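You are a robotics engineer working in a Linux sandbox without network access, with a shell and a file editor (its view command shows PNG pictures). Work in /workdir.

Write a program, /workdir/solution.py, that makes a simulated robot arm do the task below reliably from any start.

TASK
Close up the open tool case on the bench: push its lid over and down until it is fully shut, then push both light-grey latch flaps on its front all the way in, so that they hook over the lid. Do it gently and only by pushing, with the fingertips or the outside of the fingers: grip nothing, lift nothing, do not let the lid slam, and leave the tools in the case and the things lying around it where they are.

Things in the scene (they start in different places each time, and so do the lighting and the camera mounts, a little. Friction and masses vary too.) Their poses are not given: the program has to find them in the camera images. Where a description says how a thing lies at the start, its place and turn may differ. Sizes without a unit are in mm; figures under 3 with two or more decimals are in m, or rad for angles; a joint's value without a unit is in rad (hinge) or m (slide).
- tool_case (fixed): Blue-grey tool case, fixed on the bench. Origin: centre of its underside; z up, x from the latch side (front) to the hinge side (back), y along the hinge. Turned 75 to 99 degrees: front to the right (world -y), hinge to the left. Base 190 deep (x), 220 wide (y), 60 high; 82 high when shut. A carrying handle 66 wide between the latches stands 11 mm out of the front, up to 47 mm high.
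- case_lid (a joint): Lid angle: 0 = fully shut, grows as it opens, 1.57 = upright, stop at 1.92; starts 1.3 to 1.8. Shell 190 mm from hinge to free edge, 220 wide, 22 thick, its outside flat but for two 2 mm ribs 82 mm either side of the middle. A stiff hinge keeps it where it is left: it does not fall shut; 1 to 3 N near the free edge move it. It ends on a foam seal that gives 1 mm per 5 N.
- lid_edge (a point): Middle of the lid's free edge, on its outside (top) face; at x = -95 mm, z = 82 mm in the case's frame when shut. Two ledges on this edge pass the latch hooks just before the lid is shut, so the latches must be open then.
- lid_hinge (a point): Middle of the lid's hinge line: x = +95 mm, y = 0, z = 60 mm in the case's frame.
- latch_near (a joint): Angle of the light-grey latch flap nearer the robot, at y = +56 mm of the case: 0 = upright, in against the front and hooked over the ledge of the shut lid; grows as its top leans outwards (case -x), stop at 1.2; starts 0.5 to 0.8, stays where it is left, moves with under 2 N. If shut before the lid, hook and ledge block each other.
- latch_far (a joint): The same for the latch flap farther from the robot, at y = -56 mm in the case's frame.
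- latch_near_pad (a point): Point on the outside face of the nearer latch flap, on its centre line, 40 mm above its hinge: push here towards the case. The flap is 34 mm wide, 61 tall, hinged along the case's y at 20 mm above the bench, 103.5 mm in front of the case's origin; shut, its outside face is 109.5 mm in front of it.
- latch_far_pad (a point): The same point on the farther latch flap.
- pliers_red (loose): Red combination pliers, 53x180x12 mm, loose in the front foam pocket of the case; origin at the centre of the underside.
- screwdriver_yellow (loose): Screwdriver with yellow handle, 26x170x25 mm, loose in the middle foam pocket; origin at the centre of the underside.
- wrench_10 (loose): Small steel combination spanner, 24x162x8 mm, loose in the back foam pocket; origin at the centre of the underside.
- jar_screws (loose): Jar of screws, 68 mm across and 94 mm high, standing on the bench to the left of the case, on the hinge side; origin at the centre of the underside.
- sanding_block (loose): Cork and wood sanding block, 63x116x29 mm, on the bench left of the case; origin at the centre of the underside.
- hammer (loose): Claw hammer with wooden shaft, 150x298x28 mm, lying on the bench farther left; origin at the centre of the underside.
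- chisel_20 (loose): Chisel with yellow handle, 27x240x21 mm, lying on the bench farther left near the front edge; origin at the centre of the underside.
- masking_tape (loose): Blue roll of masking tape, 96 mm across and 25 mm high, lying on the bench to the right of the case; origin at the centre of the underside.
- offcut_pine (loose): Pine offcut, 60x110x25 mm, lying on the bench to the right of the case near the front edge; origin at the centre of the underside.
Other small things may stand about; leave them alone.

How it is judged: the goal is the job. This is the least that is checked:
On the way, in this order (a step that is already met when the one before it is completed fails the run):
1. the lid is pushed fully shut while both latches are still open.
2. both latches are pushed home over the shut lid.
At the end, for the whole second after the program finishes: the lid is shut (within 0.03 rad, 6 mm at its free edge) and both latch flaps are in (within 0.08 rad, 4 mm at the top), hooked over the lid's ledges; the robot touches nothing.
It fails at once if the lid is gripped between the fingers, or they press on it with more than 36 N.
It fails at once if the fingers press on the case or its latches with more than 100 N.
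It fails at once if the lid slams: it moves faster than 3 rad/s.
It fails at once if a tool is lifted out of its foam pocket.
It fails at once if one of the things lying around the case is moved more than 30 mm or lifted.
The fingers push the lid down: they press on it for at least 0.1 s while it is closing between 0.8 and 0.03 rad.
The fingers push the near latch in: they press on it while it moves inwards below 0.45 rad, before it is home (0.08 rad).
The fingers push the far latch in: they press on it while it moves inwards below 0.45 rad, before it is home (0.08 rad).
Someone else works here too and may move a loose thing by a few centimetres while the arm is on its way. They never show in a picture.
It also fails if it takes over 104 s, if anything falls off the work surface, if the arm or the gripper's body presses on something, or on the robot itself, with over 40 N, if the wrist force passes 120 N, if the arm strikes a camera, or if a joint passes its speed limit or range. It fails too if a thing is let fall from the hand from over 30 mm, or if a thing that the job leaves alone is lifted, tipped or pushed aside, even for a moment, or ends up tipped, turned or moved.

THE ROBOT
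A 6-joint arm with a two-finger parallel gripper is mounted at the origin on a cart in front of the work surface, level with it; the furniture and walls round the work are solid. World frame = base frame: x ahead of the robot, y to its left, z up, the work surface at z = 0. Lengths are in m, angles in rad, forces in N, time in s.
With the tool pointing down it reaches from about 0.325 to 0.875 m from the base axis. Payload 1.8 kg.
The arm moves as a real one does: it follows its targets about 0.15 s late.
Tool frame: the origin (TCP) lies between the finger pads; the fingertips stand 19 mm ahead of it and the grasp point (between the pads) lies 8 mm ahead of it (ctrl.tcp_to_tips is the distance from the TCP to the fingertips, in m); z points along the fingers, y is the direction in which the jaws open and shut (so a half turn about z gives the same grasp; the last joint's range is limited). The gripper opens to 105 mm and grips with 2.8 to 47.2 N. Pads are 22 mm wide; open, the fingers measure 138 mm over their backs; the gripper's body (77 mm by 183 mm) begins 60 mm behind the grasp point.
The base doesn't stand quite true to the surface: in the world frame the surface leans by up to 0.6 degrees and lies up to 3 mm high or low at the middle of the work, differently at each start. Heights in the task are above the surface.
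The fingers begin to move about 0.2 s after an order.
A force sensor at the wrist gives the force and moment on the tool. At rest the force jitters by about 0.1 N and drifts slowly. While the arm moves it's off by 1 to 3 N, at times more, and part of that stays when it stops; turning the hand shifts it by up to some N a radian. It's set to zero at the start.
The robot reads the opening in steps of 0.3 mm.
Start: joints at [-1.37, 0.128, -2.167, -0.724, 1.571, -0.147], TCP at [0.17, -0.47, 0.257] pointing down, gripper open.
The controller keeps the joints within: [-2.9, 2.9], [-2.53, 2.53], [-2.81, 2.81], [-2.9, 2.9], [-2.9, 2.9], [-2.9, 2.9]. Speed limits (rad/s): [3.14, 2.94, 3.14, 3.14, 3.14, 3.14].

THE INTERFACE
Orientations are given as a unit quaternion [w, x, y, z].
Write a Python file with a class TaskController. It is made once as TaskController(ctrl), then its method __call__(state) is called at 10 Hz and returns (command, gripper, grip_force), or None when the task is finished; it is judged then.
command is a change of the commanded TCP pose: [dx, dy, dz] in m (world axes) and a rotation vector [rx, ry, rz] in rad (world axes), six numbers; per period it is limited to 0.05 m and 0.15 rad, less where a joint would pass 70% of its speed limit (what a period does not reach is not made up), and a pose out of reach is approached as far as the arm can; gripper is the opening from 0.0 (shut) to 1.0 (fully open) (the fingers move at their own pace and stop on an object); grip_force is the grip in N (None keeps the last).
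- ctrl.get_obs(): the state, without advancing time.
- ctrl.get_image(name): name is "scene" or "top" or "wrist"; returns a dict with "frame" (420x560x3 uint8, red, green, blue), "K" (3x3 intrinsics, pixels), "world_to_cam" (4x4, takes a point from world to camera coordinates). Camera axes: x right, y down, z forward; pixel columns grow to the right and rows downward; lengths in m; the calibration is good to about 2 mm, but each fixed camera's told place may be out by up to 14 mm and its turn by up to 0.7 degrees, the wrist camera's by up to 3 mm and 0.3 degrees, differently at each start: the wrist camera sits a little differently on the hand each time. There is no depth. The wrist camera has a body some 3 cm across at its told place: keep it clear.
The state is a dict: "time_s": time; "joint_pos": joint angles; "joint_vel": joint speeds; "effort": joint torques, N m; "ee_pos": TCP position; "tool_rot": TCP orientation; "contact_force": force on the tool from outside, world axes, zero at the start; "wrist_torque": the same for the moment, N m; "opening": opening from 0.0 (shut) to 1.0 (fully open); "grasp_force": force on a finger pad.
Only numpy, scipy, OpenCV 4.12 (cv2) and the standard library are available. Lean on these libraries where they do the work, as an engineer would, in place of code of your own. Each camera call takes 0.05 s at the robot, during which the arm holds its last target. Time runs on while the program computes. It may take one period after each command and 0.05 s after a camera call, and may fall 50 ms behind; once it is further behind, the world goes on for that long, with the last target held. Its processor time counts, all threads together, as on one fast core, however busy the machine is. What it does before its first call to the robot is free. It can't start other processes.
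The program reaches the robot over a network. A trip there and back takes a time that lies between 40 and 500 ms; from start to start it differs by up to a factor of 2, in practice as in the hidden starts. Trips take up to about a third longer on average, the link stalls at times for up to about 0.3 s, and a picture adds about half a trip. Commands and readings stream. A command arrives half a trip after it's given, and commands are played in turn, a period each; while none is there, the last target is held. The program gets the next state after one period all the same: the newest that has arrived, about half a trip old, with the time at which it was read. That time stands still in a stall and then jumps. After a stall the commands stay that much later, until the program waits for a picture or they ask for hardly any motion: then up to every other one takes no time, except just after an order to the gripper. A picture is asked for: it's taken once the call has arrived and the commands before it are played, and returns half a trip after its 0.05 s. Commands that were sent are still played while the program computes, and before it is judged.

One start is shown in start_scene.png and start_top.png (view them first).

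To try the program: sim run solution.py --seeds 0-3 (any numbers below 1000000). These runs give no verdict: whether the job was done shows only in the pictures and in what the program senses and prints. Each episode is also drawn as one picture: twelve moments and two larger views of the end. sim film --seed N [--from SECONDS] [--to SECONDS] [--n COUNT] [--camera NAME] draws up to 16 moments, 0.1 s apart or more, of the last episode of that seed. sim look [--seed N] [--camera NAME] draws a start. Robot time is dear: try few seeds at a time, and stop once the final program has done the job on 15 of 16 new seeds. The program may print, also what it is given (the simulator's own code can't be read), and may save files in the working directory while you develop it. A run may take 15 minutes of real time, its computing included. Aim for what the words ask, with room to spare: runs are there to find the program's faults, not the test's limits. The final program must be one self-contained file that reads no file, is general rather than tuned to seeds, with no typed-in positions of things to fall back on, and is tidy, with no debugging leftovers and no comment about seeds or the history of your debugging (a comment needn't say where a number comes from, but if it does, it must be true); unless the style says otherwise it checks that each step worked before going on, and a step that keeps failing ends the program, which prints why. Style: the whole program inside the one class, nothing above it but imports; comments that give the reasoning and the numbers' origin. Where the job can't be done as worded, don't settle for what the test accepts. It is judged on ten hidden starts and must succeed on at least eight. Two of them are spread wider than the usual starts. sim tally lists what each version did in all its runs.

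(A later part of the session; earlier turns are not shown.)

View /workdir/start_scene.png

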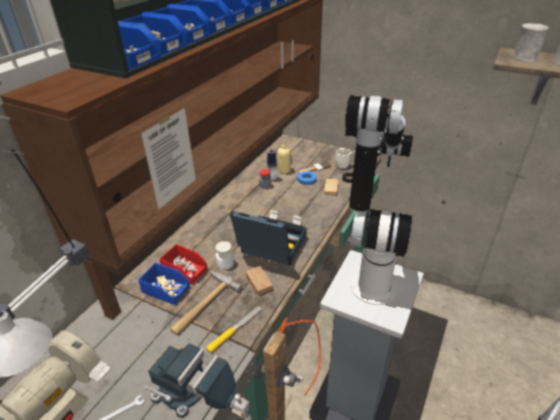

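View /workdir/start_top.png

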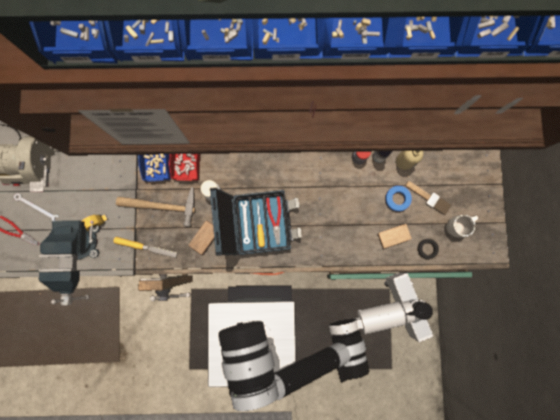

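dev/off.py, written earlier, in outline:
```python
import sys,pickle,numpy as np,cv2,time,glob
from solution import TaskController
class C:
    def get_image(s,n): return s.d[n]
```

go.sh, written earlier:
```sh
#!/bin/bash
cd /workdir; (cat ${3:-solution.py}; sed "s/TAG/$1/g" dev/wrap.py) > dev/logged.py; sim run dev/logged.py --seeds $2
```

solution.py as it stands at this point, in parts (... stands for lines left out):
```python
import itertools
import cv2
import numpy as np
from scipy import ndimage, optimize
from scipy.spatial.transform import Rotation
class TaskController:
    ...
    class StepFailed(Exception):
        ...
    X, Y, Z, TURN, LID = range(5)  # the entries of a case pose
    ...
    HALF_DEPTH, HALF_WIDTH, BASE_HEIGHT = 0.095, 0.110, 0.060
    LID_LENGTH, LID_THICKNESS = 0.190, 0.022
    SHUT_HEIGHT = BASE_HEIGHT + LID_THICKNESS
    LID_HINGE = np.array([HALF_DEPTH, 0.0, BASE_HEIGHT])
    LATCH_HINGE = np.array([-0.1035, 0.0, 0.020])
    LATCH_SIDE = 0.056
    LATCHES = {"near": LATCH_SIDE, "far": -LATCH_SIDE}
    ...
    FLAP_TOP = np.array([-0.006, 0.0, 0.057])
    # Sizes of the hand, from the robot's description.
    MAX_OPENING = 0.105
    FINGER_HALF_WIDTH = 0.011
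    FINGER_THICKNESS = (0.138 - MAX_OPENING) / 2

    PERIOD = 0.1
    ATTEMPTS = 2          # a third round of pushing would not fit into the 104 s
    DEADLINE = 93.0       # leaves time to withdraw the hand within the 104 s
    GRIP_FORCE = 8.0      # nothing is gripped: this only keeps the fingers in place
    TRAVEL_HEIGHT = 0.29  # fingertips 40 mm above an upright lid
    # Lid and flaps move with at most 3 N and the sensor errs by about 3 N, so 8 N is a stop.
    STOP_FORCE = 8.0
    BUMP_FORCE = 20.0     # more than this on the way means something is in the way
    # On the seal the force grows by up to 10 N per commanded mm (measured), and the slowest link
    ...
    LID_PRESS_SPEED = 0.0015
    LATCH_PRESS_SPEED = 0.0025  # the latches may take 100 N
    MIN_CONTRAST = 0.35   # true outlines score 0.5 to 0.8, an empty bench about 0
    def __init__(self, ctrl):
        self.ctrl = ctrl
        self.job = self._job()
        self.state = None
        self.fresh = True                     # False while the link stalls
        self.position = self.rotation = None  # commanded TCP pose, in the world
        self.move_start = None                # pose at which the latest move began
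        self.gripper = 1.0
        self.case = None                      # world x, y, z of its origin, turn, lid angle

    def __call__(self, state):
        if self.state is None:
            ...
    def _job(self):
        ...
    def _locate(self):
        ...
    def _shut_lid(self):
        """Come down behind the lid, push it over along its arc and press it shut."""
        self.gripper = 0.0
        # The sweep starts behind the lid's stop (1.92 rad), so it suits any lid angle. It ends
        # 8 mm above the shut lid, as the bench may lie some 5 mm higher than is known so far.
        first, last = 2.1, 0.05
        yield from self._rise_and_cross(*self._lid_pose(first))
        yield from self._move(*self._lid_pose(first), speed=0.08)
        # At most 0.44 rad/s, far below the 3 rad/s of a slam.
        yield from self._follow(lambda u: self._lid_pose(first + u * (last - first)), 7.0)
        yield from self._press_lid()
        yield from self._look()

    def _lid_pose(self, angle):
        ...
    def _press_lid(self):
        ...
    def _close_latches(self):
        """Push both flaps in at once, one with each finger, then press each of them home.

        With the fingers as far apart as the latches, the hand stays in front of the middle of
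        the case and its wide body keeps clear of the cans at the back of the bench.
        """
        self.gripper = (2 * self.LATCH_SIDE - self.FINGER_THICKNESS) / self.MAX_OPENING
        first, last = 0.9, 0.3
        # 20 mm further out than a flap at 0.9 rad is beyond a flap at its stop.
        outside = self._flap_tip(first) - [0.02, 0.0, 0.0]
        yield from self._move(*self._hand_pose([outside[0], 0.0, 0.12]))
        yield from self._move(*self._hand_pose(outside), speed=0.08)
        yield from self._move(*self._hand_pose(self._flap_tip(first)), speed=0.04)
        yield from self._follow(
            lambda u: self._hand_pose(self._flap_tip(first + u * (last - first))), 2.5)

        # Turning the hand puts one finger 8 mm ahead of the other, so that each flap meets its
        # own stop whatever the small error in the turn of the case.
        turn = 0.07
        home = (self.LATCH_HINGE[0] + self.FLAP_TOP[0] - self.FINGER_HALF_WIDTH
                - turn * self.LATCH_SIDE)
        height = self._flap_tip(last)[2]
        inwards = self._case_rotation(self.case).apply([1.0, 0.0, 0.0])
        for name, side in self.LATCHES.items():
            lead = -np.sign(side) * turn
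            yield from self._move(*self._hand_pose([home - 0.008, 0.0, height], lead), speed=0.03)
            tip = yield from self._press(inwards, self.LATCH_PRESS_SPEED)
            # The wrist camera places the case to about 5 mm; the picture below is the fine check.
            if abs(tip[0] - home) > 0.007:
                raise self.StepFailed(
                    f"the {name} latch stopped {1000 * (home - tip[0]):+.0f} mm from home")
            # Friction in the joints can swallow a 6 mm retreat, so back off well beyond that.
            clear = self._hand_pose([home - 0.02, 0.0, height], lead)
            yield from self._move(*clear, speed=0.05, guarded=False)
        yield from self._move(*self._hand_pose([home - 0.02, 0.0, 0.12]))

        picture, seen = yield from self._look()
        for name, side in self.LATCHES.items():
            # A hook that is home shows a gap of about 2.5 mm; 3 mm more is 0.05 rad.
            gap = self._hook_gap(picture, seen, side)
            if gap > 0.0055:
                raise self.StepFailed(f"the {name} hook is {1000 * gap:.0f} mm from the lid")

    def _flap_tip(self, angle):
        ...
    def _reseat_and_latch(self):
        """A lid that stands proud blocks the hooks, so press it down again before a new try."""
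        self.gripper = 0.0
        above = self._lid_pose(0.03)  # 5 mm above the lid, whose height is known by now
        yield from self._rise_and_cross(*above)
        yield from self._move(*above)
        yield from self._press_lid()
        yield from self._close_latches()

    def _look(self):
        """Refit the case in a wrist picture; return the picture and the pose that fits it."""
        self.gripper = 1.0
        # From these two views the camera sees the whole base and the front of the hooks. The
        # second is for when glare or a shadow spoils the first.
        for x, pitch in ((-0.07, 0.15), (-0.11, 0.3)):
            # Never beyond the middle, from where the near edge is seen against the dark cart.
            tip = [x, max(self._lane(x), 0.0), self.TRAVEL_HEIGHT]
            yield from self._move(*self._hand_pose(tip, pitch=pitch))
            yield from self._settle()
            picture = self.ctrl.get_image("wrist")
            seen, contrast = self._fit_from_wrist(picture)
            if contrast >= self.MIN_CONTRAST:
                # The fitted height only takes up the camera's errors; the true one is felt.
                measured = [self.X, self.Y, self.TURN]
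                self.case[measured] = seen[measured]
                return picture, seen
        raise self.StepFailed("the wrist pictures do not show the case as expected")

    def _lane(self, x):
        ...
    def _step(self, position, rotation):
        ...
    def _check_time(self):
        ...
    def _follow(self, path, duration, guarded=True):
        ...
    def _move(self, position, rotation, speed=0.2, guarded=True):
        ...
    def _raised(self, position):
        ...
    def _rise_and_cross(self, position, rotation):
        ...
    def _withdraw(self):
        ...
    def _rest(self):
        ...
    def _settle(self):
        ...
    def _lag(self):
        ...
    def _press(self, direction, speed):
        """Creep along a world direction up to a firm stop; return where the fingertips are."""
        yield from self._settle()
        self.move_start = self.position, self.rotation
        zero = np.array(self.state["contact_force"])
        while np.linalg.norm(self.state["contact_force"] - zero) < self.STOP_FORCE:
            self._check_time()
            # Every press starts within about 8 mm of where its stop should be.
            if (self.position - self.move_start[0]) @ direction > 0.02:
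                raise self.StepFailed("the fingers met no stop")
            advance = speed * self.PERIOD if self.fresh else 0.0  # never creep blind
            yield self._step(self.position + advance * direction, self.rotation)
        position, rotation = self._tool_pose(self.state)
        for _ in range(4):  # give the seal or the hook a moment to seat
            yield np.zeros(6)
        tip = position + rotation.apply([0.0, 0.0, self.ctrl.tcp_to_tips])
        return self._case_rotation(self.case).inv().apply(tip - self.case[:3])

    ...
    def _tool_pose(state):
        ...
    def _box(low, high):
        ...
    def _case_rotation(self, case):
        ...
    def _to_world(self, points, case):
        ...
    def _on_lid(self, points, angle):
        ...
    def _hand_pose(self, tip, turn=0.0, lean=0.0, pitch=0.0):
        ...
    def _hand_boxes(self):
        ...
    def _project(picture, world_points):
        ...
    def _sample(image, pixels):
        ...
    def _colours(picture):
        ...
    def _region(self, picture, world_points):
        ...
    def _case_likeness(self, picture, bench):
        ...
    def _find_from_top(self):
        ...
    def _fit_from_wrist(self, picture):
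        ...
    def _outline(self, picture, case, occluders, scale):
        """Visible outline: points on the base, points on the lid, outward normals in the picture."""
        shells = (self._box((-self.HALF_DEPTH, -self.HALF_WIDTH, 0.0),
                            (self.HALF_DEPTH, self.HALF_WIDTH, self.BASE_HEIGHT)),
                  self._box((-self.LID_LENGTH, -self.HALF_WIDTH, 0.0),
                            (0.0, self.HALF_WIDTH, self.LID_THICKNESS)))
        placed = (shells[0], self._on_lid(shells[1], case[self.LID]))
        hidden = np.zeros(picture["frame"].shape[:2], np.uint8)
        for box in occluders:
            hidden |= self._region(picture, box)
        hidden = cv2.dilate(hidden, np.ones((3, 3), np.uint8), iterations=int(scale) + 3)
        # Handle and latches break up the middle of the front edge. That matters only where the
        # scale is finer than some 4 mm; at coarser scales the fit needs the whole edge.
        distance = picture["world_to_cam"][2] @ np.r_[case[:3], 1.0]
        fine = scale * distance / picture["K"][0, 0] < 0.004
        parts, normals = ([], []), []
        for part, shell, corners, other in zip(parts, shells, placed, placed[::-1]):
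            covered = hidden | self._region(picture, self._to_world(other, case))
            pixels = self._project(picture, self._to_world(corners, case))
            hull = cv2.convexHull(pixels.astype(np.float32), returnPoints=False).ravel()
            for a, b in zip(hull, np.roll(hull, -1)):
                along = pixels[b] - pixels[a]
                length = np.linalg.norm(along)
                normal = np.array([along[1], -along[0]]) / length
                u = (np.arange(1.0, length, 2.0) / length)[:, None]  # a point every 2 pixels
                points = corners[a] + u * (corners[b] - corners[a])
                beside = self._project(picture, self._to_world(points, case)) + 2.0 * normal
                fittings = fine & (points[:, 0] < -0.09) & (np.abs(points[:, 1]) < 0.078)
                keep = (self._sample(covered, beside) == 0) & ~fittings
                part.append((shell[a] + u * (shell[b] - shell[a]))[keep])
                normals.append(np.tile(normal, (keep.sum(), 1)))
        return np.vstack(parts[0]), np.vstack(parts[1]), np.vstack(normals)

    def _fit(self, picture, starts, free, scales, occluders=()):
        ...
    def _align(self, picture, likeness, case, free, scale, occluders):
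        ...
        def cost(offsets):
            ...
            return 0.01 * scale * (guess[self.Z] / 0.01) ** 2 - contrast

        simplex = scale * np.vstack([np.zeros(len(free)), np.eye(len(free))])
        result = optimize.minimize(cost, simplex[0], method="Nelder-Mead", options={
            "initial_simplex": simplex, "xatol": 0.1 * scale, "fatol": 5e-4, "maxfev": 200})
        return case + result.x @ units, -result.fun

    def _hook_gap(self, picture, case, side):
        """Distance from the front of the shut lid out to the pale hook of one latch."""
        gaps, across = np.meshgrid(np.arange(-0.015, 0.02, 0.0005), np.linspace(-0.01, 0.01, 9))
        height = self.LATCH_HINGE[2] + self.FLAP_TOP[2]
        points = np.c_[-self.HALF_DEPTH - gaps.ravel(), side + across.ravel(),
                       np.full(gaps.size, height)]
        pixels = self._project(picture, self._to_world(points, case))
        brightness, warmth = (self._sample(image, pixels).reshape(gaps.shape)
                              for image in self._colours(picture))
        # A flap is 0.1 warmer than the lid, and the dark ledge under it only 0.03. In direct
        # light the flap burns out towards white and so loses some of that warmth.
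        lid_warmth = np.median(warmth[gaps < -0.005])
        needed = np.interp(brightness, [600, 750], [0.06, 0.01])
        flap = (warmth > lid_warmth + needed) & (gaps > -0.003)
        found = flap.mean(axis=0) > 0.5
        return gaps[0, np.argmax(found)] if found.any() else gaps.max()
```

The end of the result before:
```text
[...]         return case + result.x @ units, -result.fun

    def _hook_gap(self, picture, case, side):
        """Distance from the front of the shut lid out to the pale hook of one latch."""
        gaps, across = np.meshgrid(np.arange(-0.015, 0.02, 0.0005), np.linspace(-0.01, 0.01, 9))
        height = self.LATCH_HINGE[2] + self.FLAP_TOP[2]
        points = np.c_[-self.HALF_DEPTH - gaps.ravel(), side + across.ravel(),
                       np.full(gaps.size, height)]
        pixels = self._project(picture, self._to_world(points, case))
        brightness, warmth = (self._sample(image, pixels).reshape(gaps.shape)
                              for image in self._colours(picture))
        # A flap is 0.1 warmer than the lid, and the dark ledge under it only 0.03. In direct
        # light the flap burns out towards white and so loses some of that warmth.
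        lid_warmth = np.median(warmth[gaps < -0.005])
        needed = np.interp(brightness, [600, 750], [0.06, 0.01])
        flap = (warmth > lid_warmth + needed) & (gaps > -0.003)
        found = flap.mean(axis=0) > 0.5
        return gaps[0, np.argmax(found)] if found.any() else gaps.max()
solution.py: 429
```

```bash
cd /workdir; python3 - <<'E'
s=open('solution.py').read()
def rep(a,b,n=1):
    global s
    assert s.count(a)==n,(a,s.count(a))
    s=s.replace(a,b)
rep("[home - 0.008, 0.0, height]","[home - 0.01, 0.0, height]")
rep("places the case to about 5 mm; the picture below is the fine check.","may misplace the case by 7 mm; the picture below is the fine check.")
rep("abs(tip[0] - home) > 0.007","abs(tip[0] - home) > 0.009")
rep("within about 8 mm of where its stop should be.","within 10 mm of where its stop should be.")
rep("@ direction > 0.02:","@ direction > 0.022:")
rep('"""Visible outline: points on the base, points on the lid, outward normals in the picture."""','"""Visible outline as points on the base, points on the lid and outward image normals."""')
rep("# Never beyond the middle, from where the near edge is seen against the dark cart.","# Stay on the robot's side: from further out the near edge merges with the dark cart.")
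rep("# 20 mm further out than a flap at 0.9 rad is beyond a flap at its stop.","# Come down 20 mm outside the start of the arc, which is clear even of a flap at its stop.")
open('solution.py','w').write(s)
E
awk 'length>100{print FILENAME": "FNR}' solution.py; sim run solution.py --seeds 2000-2007
```

```text
seed 2000: ran (96.25 s, 0.47 s of it while the program computed)
  peaks (forces smoothed over 0.04 s; joint_speed as a share of its limit): {'wrist_N': 16.12, 'joint_speed': 0.34}
  printed:
    Closing the latches failed: the far hook is 11 mm from the lid.
    Closing the latches failed: time is running out.
    Giving up after 2 attempts; the job could not be finished.
seed 2001: ran (53.99 s, 0.34 s of it while the program computed)
  peaks (forces smoothed over 0.04 s; joint_speed as a share of its limit): {'wrist_N': 15.74, 'joint_speed': 0.31}
  printed:
    The lid is shut and both latches are in.
seed 2002: ran (53.48 s, 0.42 s of it while the program computed)
  peaks (forces smoothed over 0.04 s; joint_speed as a share of its limit): {'wrist_N': 13.36, 'joint_speed': 0.34}
  printed:
    The lid is shut and both latches are in.
seed 2003: ran (57.85 s, 0.35 s of it while the program computed)
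  peaks (forces smoothed over 0.04 s; joint_speed as a share of its limit): {'wrist_N': 15.62, 'joint_speed': 0.35}
  printed:
    The lid is shut and both latches are in.
seed 2004: ran (53.97 s, 0.36 s of it while the program computed)
  peaks (forces smoothed over 0.04 s; joint_speed as a share of its limit): {'wrist_N': 15.2, 'joint_speed': 0.37}
  printed:
    The lid is shut and both latches are in.
seed 2005: ran (57.28 s, 0.39 s of it while the program computed)
  peaks (forces smoothed over 0.04 s; joint_speed as a share of its limit): {'wrist_N': 16.37, 'joint_speed': 0.34}
  printed:
    The lid is shut and both latches are in.
seed 2006: ran (57.24 s, 0.31 s of it while the program computed)
  peaks (forces smoothed over 0.04 s; joint_speed as a share of its limit): {'wrist_N': 15.57, 'joint_speed': 0.35}
  printed:
    The lid is shut and both latches are in.
seed 2007: ran (53.84 s, 0.39 s of it while the program computed)
  peaks (forces smoothed over 0.04 s; joint_speed as a share of its limit): {'wrist_N': 15.4, 'joint_speed': 0.31}
  printed:
    The lid is shut and both latches are in.
seed 2000 drawn, picture: /workdir/pics/film_30_2000.png
seed 2001 drawn, picture: /workdir/pics/film_30_2001.png
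seed 2002 drawn, picture: /workdir/pics/film_30_2002.png
seed 2003 drawn, picture: /workdir/pics/film_30_2003.png
seed 2004 drawn, picture: /workdir/pics/film_30_2004.png
seed 2005 drawn, picture: /workdir/pics/film_30_2005.png
seed 2006 drawn, picture: /workdir/pics/film_30_2006.png
seed 2007 drawn, picture: /workdir/pics/film_30_2007.png
8 run
```

```bash
cd /workdir; cp pics/film_30_2000.png pics/keep2000.png; dev/go.sh e 2000; python3 - <<'E'
import sys,pickle,numpy as np,cv2,glob
sys.path.insert(0,'/workdir');sys.path.insert(0,'/workdir/dev')
from off import *
log,ims=pickle.load(open(glob.glob('data/e_*')[0],'rb'));V=[]
for _,im,st,c,s in ims[2:]:
    t=TaskController(C());t.state=st;t.case=c;c,q=t._fit_from_wrist(im);b,w=t._colours(im)
    for y in(.056,-.056):
        xs=np.arange(-.083,-.116,-.002);P=t._project(im,t._to_world(np.c_[xs,xs*0+y,xs*0+.077],c))
        print(t._sample(b,P).astype(int),(t._sample(w,P)*1000).astype(int))
    V.append(cv2.resize(im['frame'][70:180,170:410,::-1],None,fx=5,fy=5,interpolation=cv2.INTER_CUBIC))
cv2.imwrite('pics/a.png',cv2.vconcat(V))
E
```

View /workdir/pics/a.png

```text
seed 2000: ran (96.3 s, 0.28 s of it while the program computed)
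  peaks (forces smoothed over 0.04 s; joint_speed as a share of its limit): {'wrist_N': 15.58, 'joint_speed': 0.34}
  printed:
    fit [0.4749, -0.1971, -0.0004, 1.515, 1.5117] 0.58
    press 22.5 [-58.7, 45.3, 86.1]
    fit [0.4747, -0.1986, -0.0018, 1.5163, 0.0] 0.72
    press 40.7 [-124.5, -0.1, 61.7]
    press 49.7 [-124.0, 0.0, 61.8]
    fit [0.4748, -0.199, -0.0012, 1.5144, 0.0] 0.71
    gap 1.5
    gap 10.0
    Closing the latches failed: the far hook is 10 mm from the lid.
    press 66.1 [-58.7, 45.9, 82.7]
    press 80.8 [-124.1, -0.1, 62.0]
    press 89.8 [-123.5, 0.1, 61.7]
    Closing the latches failed: time is running out.
    Giving up after 2 attempts; the job could not be finished.
    log e_1990
seed 2000 drawn, picture: /workdir/pics/film_31_2000.png
1 run
[190 191 188 189 190 190 172 134 119 122 124 122 127 116 117 278 369] [-36 -37 -41 -37 -33 -30 -28  -7  -1  -1   3   2   3  13  18  30  46]
[253 276 292 305 297 274 266 319 331 333 339 279 279 280 287 369 554] [ 0 -2 -2  0  8 17 26 24 31 36 40 55 62 68 67 60 52]
[189 190 190 191 191 189 157 377 476 472 472 472 478 441 405 397 396] [-34 -34 -34 -34 -32 -26 -20  59  64  62  63  65  63  64  63  64  61]
[267 281 296 311 321 295 280 444 525 550 579 526 498 478 445 468 488] [11 11 11 13 14 23 39 63 60 56 53 65 67 70 68 70 70]
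```

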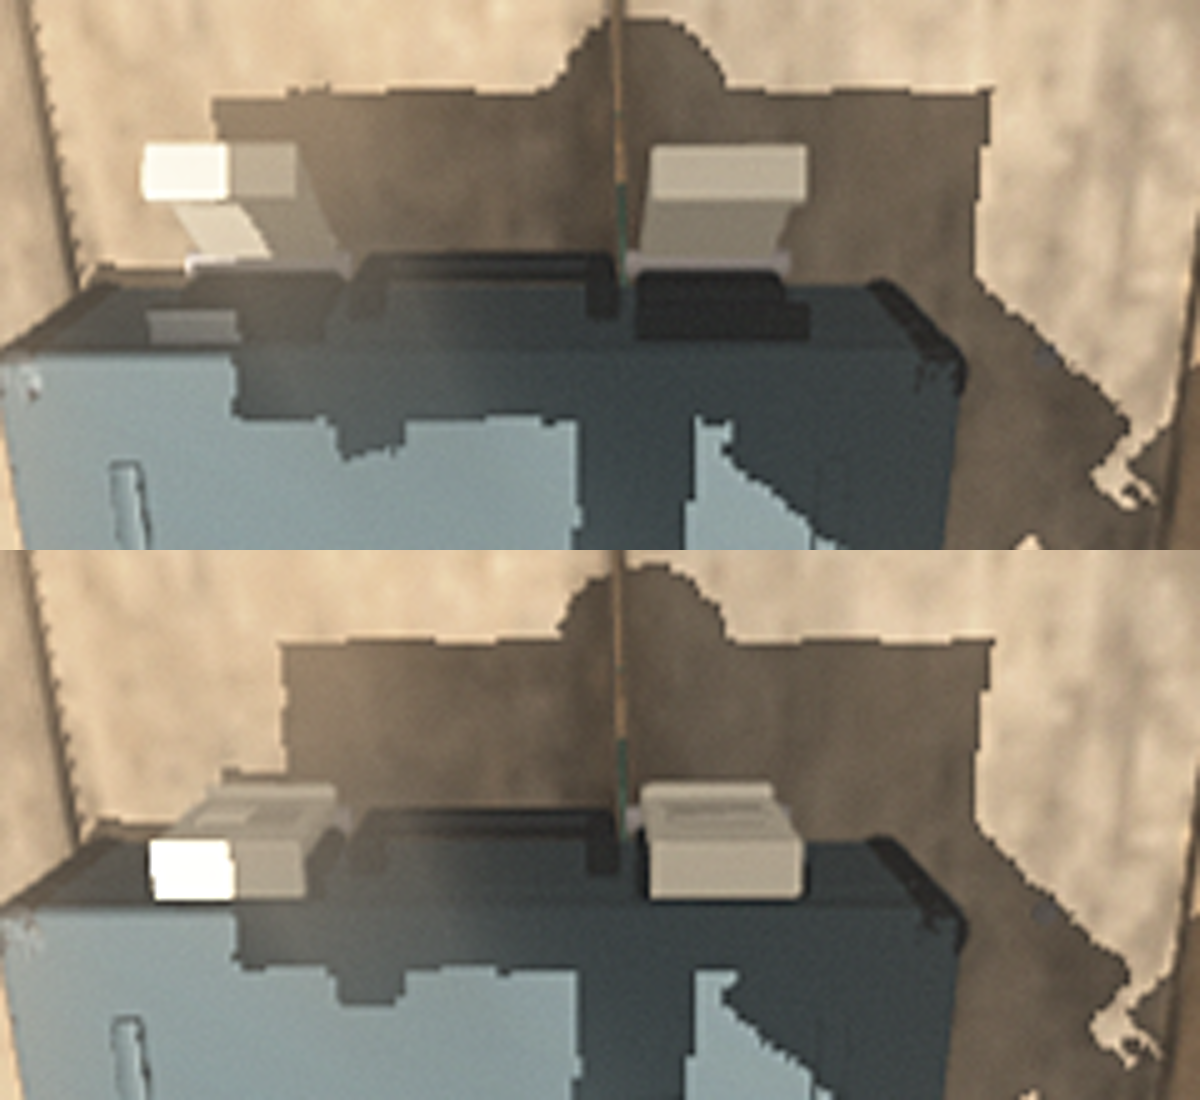

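```bash
cd /workdir; python3 - <<'E'
s=open('solution.py').read()
def rep(a,b,n=1):
    global s
    assert s.count(a)==n,(a,s.count(a))
    s=s.replace(a,b)
s=s[:s.index("    def _hook_gap(")]+'''    def _hook_gap(self, before, after, side):
        """Distance from the front of the shut lid out to the hook of one latch.

        The pale hook is found by where it has come to cover the dark ledge between two views,
        each a picture and its fitted pose. Glare and shadows are in both and so cancel.
        """
        gaps = np.arange(-0.003, 0.014, 0.0005)
        strip = np.array(list(itertools.product(
            -self.HALF_DEPTH - gaps, side + np.linspace(-0.01, 0.01, 9),
            [self.LATCH_HINGE[2] + self.FLAP_TOP[2]])))
        old, new = (self._sample(self._colours(picture)[0],
                                 self._project(picture, self._to_world(strip, case)))
                    for picture, case in (before, after))
        rise = np.median((new - old).reshape(len(gaps), -1), axis=1)
        # The edge is halfway up the rise, which is about 200 or more; 60 is well above the noise.
        covered = rise > max(0.5 * rise.max(), 60.0)
        return gaps[np.argmax(covered)] if covered.any() else gaps[-1]
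'''
rep("""        yield from self._press_lid()
        yield from self._look()
""","""        yield from self._press_lid()
        self.unlatched_view = yield from self._look()
""")
rep("picture, seen = yield from self._look()","view = yield from self._look()")
rep("self._hook_gap(picture, seen, side)","self._hook_gap(self.unlatched_view, view, side)")
rep("""turn, lid angle

""","""turn, lid angle
        self.unlatched_view = None            # wrist view with the lid shut and the latches open

""")
rep("DEADLINE = 93.0","DEADLINE = 95.0")
open('solution.py','w').write(s)
E
python3 - <<'E'
import sys,pickle,numpy as np,cv2,glob
sys.path.insert(0,'/workdir');sys.path.insert(0,'/workdir/dev')
from off import *
for f in sorted(glob.glob('data/[abcdes]_*')):
    log,ims=pickle.load(open(f,'rb'));W=[]
    for n,im,st,c,s in ims[2:]:
        if n!='wrist' or c[-1]!=0: continue
        if len(c)==4: c=np.array([c[0],c[1],s,c[2],c[3]])
        t=TaskController(C());t.state=st;t.case=c;W.append((im,t._fit_from_wrist(im)[0]))
    print(f,[[round(float(t._hook_gap(W[0],w,y))*1000,1) for y in(.056,-.056)] for w in W])
E
```

```text
data/a_2245.pkl [[13.5, 13.5], [3.5, 3.5]]
data/a_2934.pkl [[13.5, 13.5], [3.0, 3.0]]
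data/b_1224.pkl [[13.5, 13.5], [2.5, 2.5]]
data/b_1741.pkl [[13.5, 13.5], [2.5, 3.0]]
data/b_2187.pkl [[13.5, 13.5], [3.0, 3.0]]
data/b_824.pkl [[13.5, 13.5], [3.0, 2.5]]
data/c_1670.pkl [[13.5, 13.5], [2.5, 2.5]]
data/c_1682.pkl [[13.5, 13.5], [3.0, 3.0]]
data/c_2632.pkl []
data/c_3232.pkl [[13.5, 13.5], [3.5, 3.0]]
data/d_1710.pkl [[13.5, 13.5], [2.5, 2.5]]
data/d_2815.pkl [[13.5, 13.5], [4.0, 3.0]]
data/e_1990.pkl [[13.5, 13.5], [2.0, 2.0]]
data/s_2068.pkl [[13.5, 13.5], [2.5, 9.5], [2.0, 3.0]]
```

```bash
cd /workdir; sed -i 's/a gap of about 2.5 mm; 3 mm more/a gap of about 3 mm; 3 mm more/; s/gap > 0.0055/gap > 0.006/' solution.py; awk 'length>100{print FILENAME": "FNR}' solution.py; md5sum solution.py; sim run solution.py --seeds 3000-3007 | grep -v "printed:"
```

```text
132cb4d9d95e2a63a1b84e7117ddf4fa  solution.py
seed 3000: ran (57.39 s, 0.61 s of it while the program computed)
  peaks (forces smoothed over 0.04 s; joint_speed as a share of its limit): {'wrist_N': 14.93, 'joint_speed': 0.37}
    The lid is shut and both latches are in.
seed 3001: ran (55.11 s, 0.43 s of it while the program computed)
  peaks (forces smoothed over 0.04 s; joint_speed as a share of its limit): {'wrist_N': 13.82, 'joint_speed': 0.37}
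    The lid is shut and both latches are in.
seed 3002: ran (55.85 s, 0.34 s of it while the program computed)
  peaks (forces smoothed over 0.04 s; joint_speed as a share of its limit): {'wrist_N': 14.24, 'joint_speed': 0.33}
    The lid is shut and both latches are in.
seed 3003: ran (50.62 s, 0.34 s of it while the program computed)
  peaks (forces smoothed over 0.04 s; joint_speed as a share of its limit): {'wrist_N': 16.0, 'joint_speed': 0.33}
    The lid is shut and both latches are in.
seed 3004: ran (57.82 s, 0.4 s of it while the program computed)
  peaks (forces smoothed over 0.04 s; joint_speed as a share of its limit): {'wrist_N': 15.32, 'joint_speed': 0.35}
    The lid is shut and both latches are in.
seed 3005: ran (55.32 s, 0.42 s of it while the program computed)
  peaks (forces smoothed over 0.04 s; joint_speed as a share of its limit): {'wrist_N': 14.26, 'joint_speed': 0.37}
    The lid is shut and both latches are in.
seed 3006: ran (56.12 s, 0.41 s of it while the program computed)
  peaks (forces smoothed over 0.04 s; joint_speed as a share of its limit): {'wrist_N': 15.98, 'joint_speed': 0.33}
    The lid is shut and both latches are in.
seed 3007: ran (55.98 s, 0.39 s of it while the program computed)
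  peaks (forces smoothed over 0.04 s; joint_speed as a share of its limit): {'wrist_N': 13.67, 'joint_speed': 0.36}
    The lid is shut and both latches are in.
seed 3000 drawn, picture: /workdir/pics/film_39_3000.png
seed 3001 drawn, picture: /workdir/pics/film_39_3001.png
seed 3002 drawn, picture: /workdir/pics/film_39_3002.png
seed 3003 drawn, picture: /workdir/pics/film_39_3003.png
seed 3004 drawn, picture: /workdir/pics/film_39_3004.png
seed 3005 drawn, picture: /workdir/pics/film_39_3005.png
seed 3006 drawn, picture: /workdir/pics/film_39_3006.png
seed 3007 drawn, picture: /workdir/pics/film_39_3007.png
8 run
```

```bash
cd /workdir; sim run solution.py --seeds 3008-3015 | grep -v "printed:\|drawn"
python3 - <<'E'
import cv2,glob
V=[]
for s in range(3000,3016):
    a=cv2.imread(glob.glob(f'pics/film_*_{s}.png')[0])
    w=cv2.resize(a[675+90:675+210,170:450],None,fx=1.75,fy=1.75,interpolation=cv2.INTER_CUBIC);w=(255*(w/255)**.7).astype('uint8');cv2.putText(w,str(s),(4,16),0,.6,(0,0,255),2);V.append(w)
cv2.imwrite('pics/a.png',cv2.vconcat([cv2.hconcat(V[i:i+4]) for i in range(0,16,4)]))
E
sim film --seed 3008 --from 8 --to 50 --n 16 --camera wrist
```

View /workdir/pics/a.png

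```text
seed 3008: ran (54.68 s, 0.36 s of it while the program computed)
  peaks (forces smoothed over 0.04 s; joint_speed as a share of its limit): {'wrist_N': 13.23, 'joint_speed': 0.35}
    The lid is shut and both latches are in.
seed 3009: ran (52.35 s, 0.38 s of it while the program computed)
  peaks (forces smoothed over 0.04 s; joint_speed as a share of its limit): {'wrist_N': 14.49, 'joint_speed': 0.34}
    The lid is shut and both latches are in.
seed 3010: ran (56.52 s, 0.32 s of it while the program computed)
  peaks (forces smoothed over 0.04 s; joint_speed as a share of its limit): {'wrist_N': 15.53, 'joint_speed': 0.34}
    The lid is shut and both latches are in.
seed 3011: ran (56.39 s, 0.4 s of it while the program computed)
  peaks (forces smoothed over 0.04 s; joint_speed as a share of its limit): {'wrist_N': 13.3, 'joint_speed': 0.32}
    The lid is shut and both latches are in.
seed 3012: ran (54.72 s, 0.41 s of it while the program computed)
  peaks (forces smoothed over 0.04 s; joint_speed as a share of its limit): {'wrist_N': 16.06, 'joint_speed': 0.35}
    The lid is shut and both latches are in.
seed 3013: ran (51.33 s, 0.48 s of it while the program computed)
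  peaks (forces smoothed over 0.04 s; joint_speed as a share of its limit): {'wrist_N': 13.57, 'joint_speed': 0.33}
    The lid is shut and both latches are in.
seed 3014: ran (56.96 s, 0.43 s of it while the program computed)
  peaks (forces smoothed over 0.04 s; joint_speed as a share of its limit): {'wrist_N': 15.71, 'joint_speed': 0.34}
    The lid is shut and both latches are in.
seed 3015: ran (55.1 s, 0.38 s of it while the program computed)
  peaks (forces smoothed over 0.04 s; joint_speed as a share of its limit): {'wrist_N': 13.1, 'joint_speed': 0.34}
    The lid is shut and both latches are in.
8 run
picture: /workdir/pics/part_0_3008.png
```

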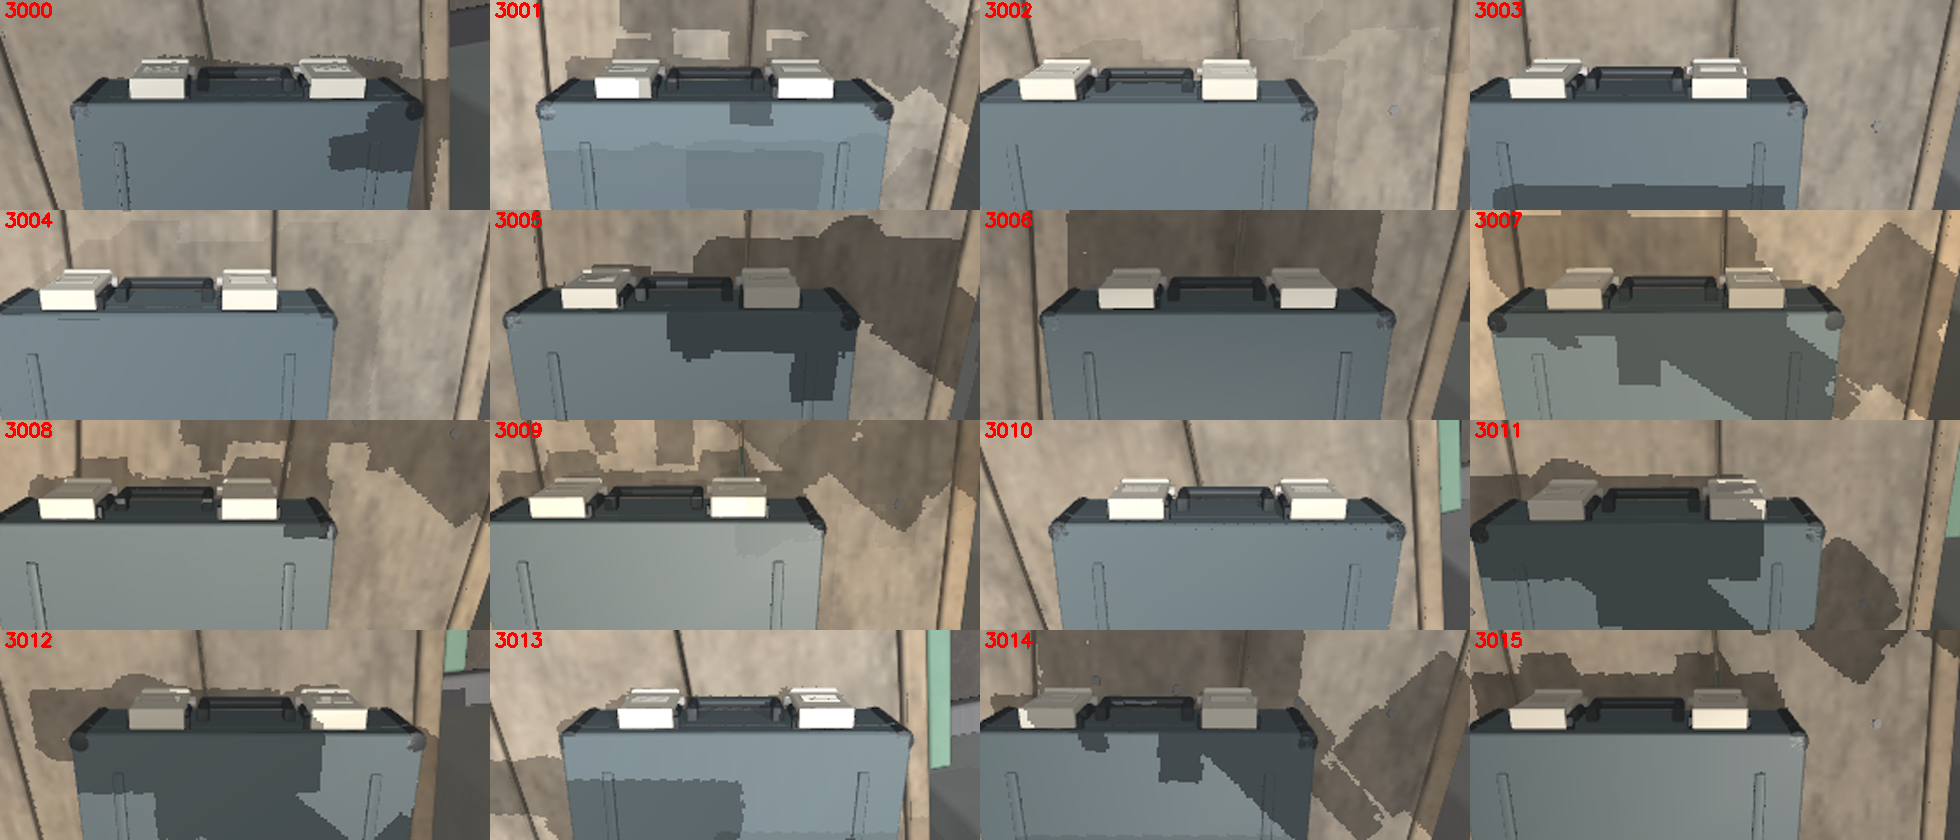

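View /workdir/pics/part_0_3008.png

```bash
cd /workdir; mkdir -p se; for s in $(seq 3000 3015); do p=$(sim film --seed $s --n 2 --camera top | awk '{print $2}'); cp $p se/$s.png; done; python3 - <<'E'
import cv2,numpy as np
V=[]
for s in range(3000,3016):
    a=cv2.imread(f'se/{s}.png');h,w=a.shape[:2]
    if s==3000: print(a.shape)
    W=int(round(h*4/3));A,B=a[:,:W],a[:,W:2*W]
    g=lambda x:cv2.cvtColor(x,6)
    v=np.dstack([g(B),g(B),g(A)])[int(h*.3):int(h*.68),int(W*.18):int(W*.92)]
    v=cv2.resize(cv2.convertScaleAbs(v,alpha=1.5),(640,246));cv2.putText(v,str(s),(4,16),0,.6,(0,255,0),2);V.append(v)
V+=[V[0]*0]*2
cv2.imwrite('pics/a.png',cv2.vconcat([cv2.hconcat(V[i:i+3]) for i in range(0,18,3)]))
E
sim tally; md5sum solution.py
```

View /workdir/pics/a.png

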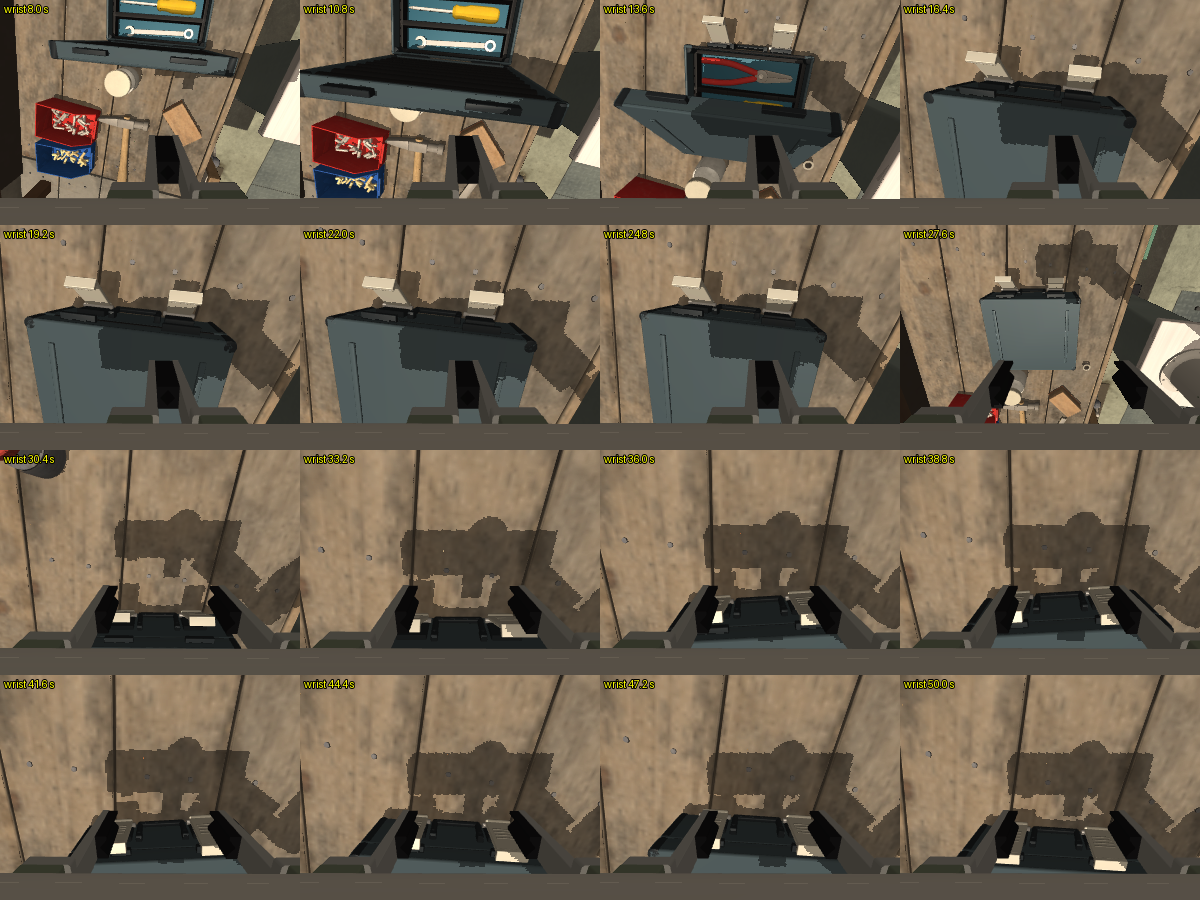

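```text
(450, 1200, 3)
version 1, dev/probe0.py: 6 runs, on seeds 0-5; peak wrist force 0 N, highest fall 0 mm, largest shift of a thing to be left alone 0 mm
version 2, dev/probe1.py: 3 runs, on seeds 3-5; peak wrist force 1 N, highest fall 0 mm, largest shift of a thing to be left alone 0 mm
version 3, dev/logged.py: 2 runs, on seeds 0,3; peak wrist force 18 N, highest fall 0 mm, largest shift of a thing to be left alone 0 mm
version 4, dev/logged.py: 4 runs, on seeds 10-13; peak wrist force 20 N, highest fall 0 mm, largest shift of a thing to be left alone 0 mm
version 5, dev/logged.py: 1 runs, on seeds 14; peak wrist force 17 N, highest fall 0 mm, largest shift of a thing to be left alone 0 mm
version 6, dev/logged.py: 4 runs, on seeds 103,113,135,145; peak wrist force 14 N, highest fall 0 mm, largest shift of a thing to be left alone 0 mm
version 7, dev/logged.py: 2 runs, on seeds 103,157; peak wrist force 17 N, highest fall 0 mm, largest shift of a thing to be left alone 0 mm
version 8, solution.py: 8 runs, on seeds 2000-2007; peak wrist force 16 N, highest fall 0 mm, largest shift of a thing to be left alone 0 mm
version 9, dev/logged.py: 1 runs, on seeds 2000; peak wrist force 16 N, highest fall 0 mm, largest shift of a thing to be left alone 0 mm
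version 10, solution.py as it stands: 16 runs, on seeds 3000-3015; peak wrist force 16 N, highest fall 0 mm, largest shift of a thing to be left alone 0 mm
132cb4d9d95e2a63a1b84e7117ddf4fa  solution.py
```

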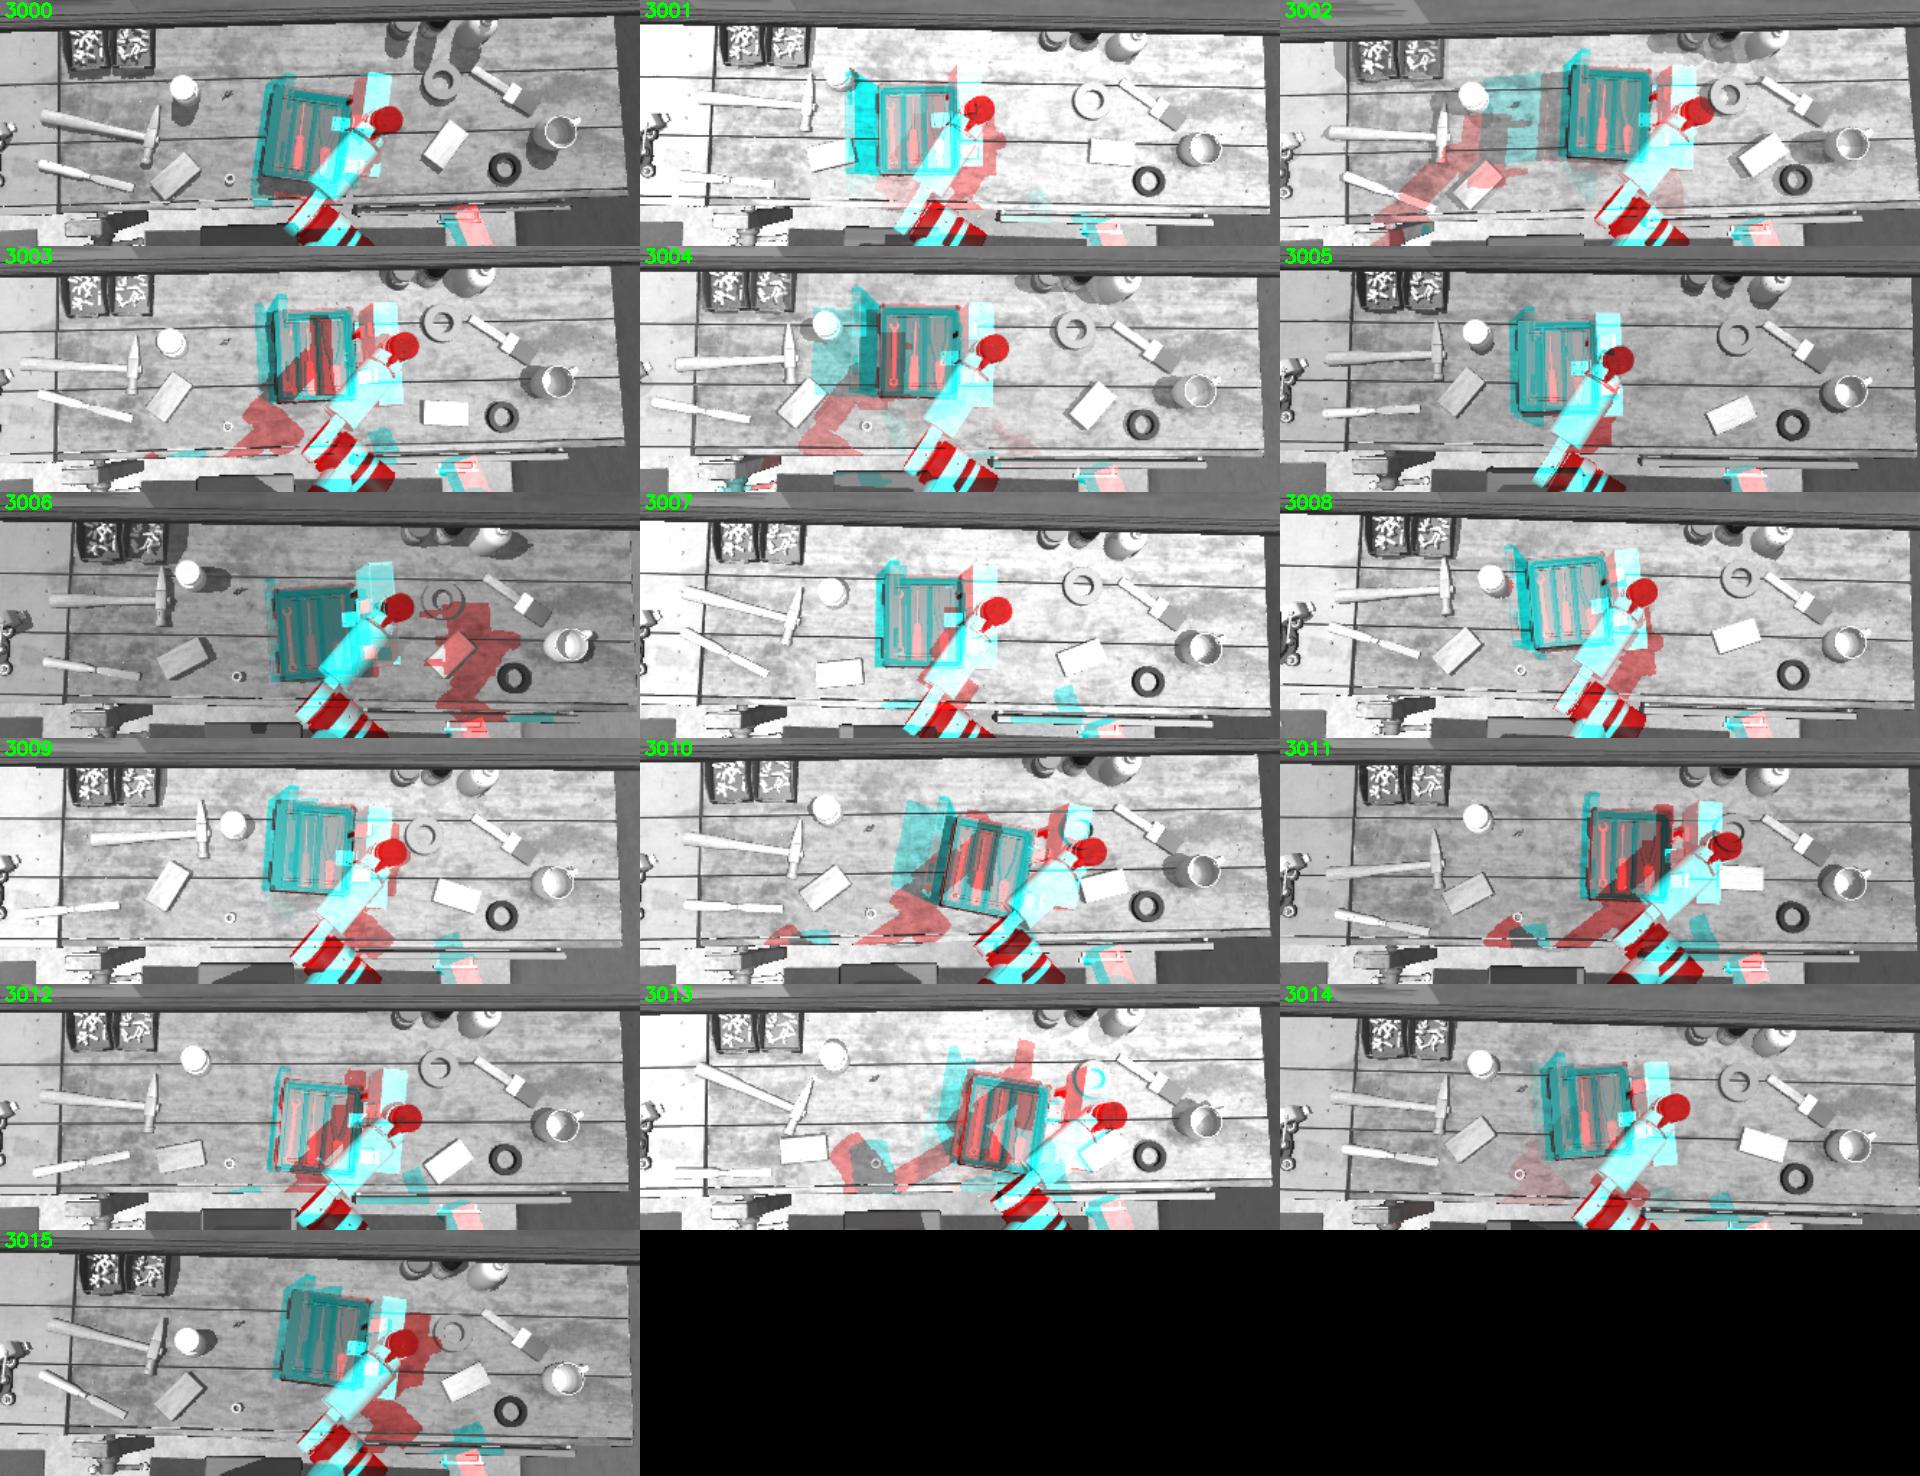

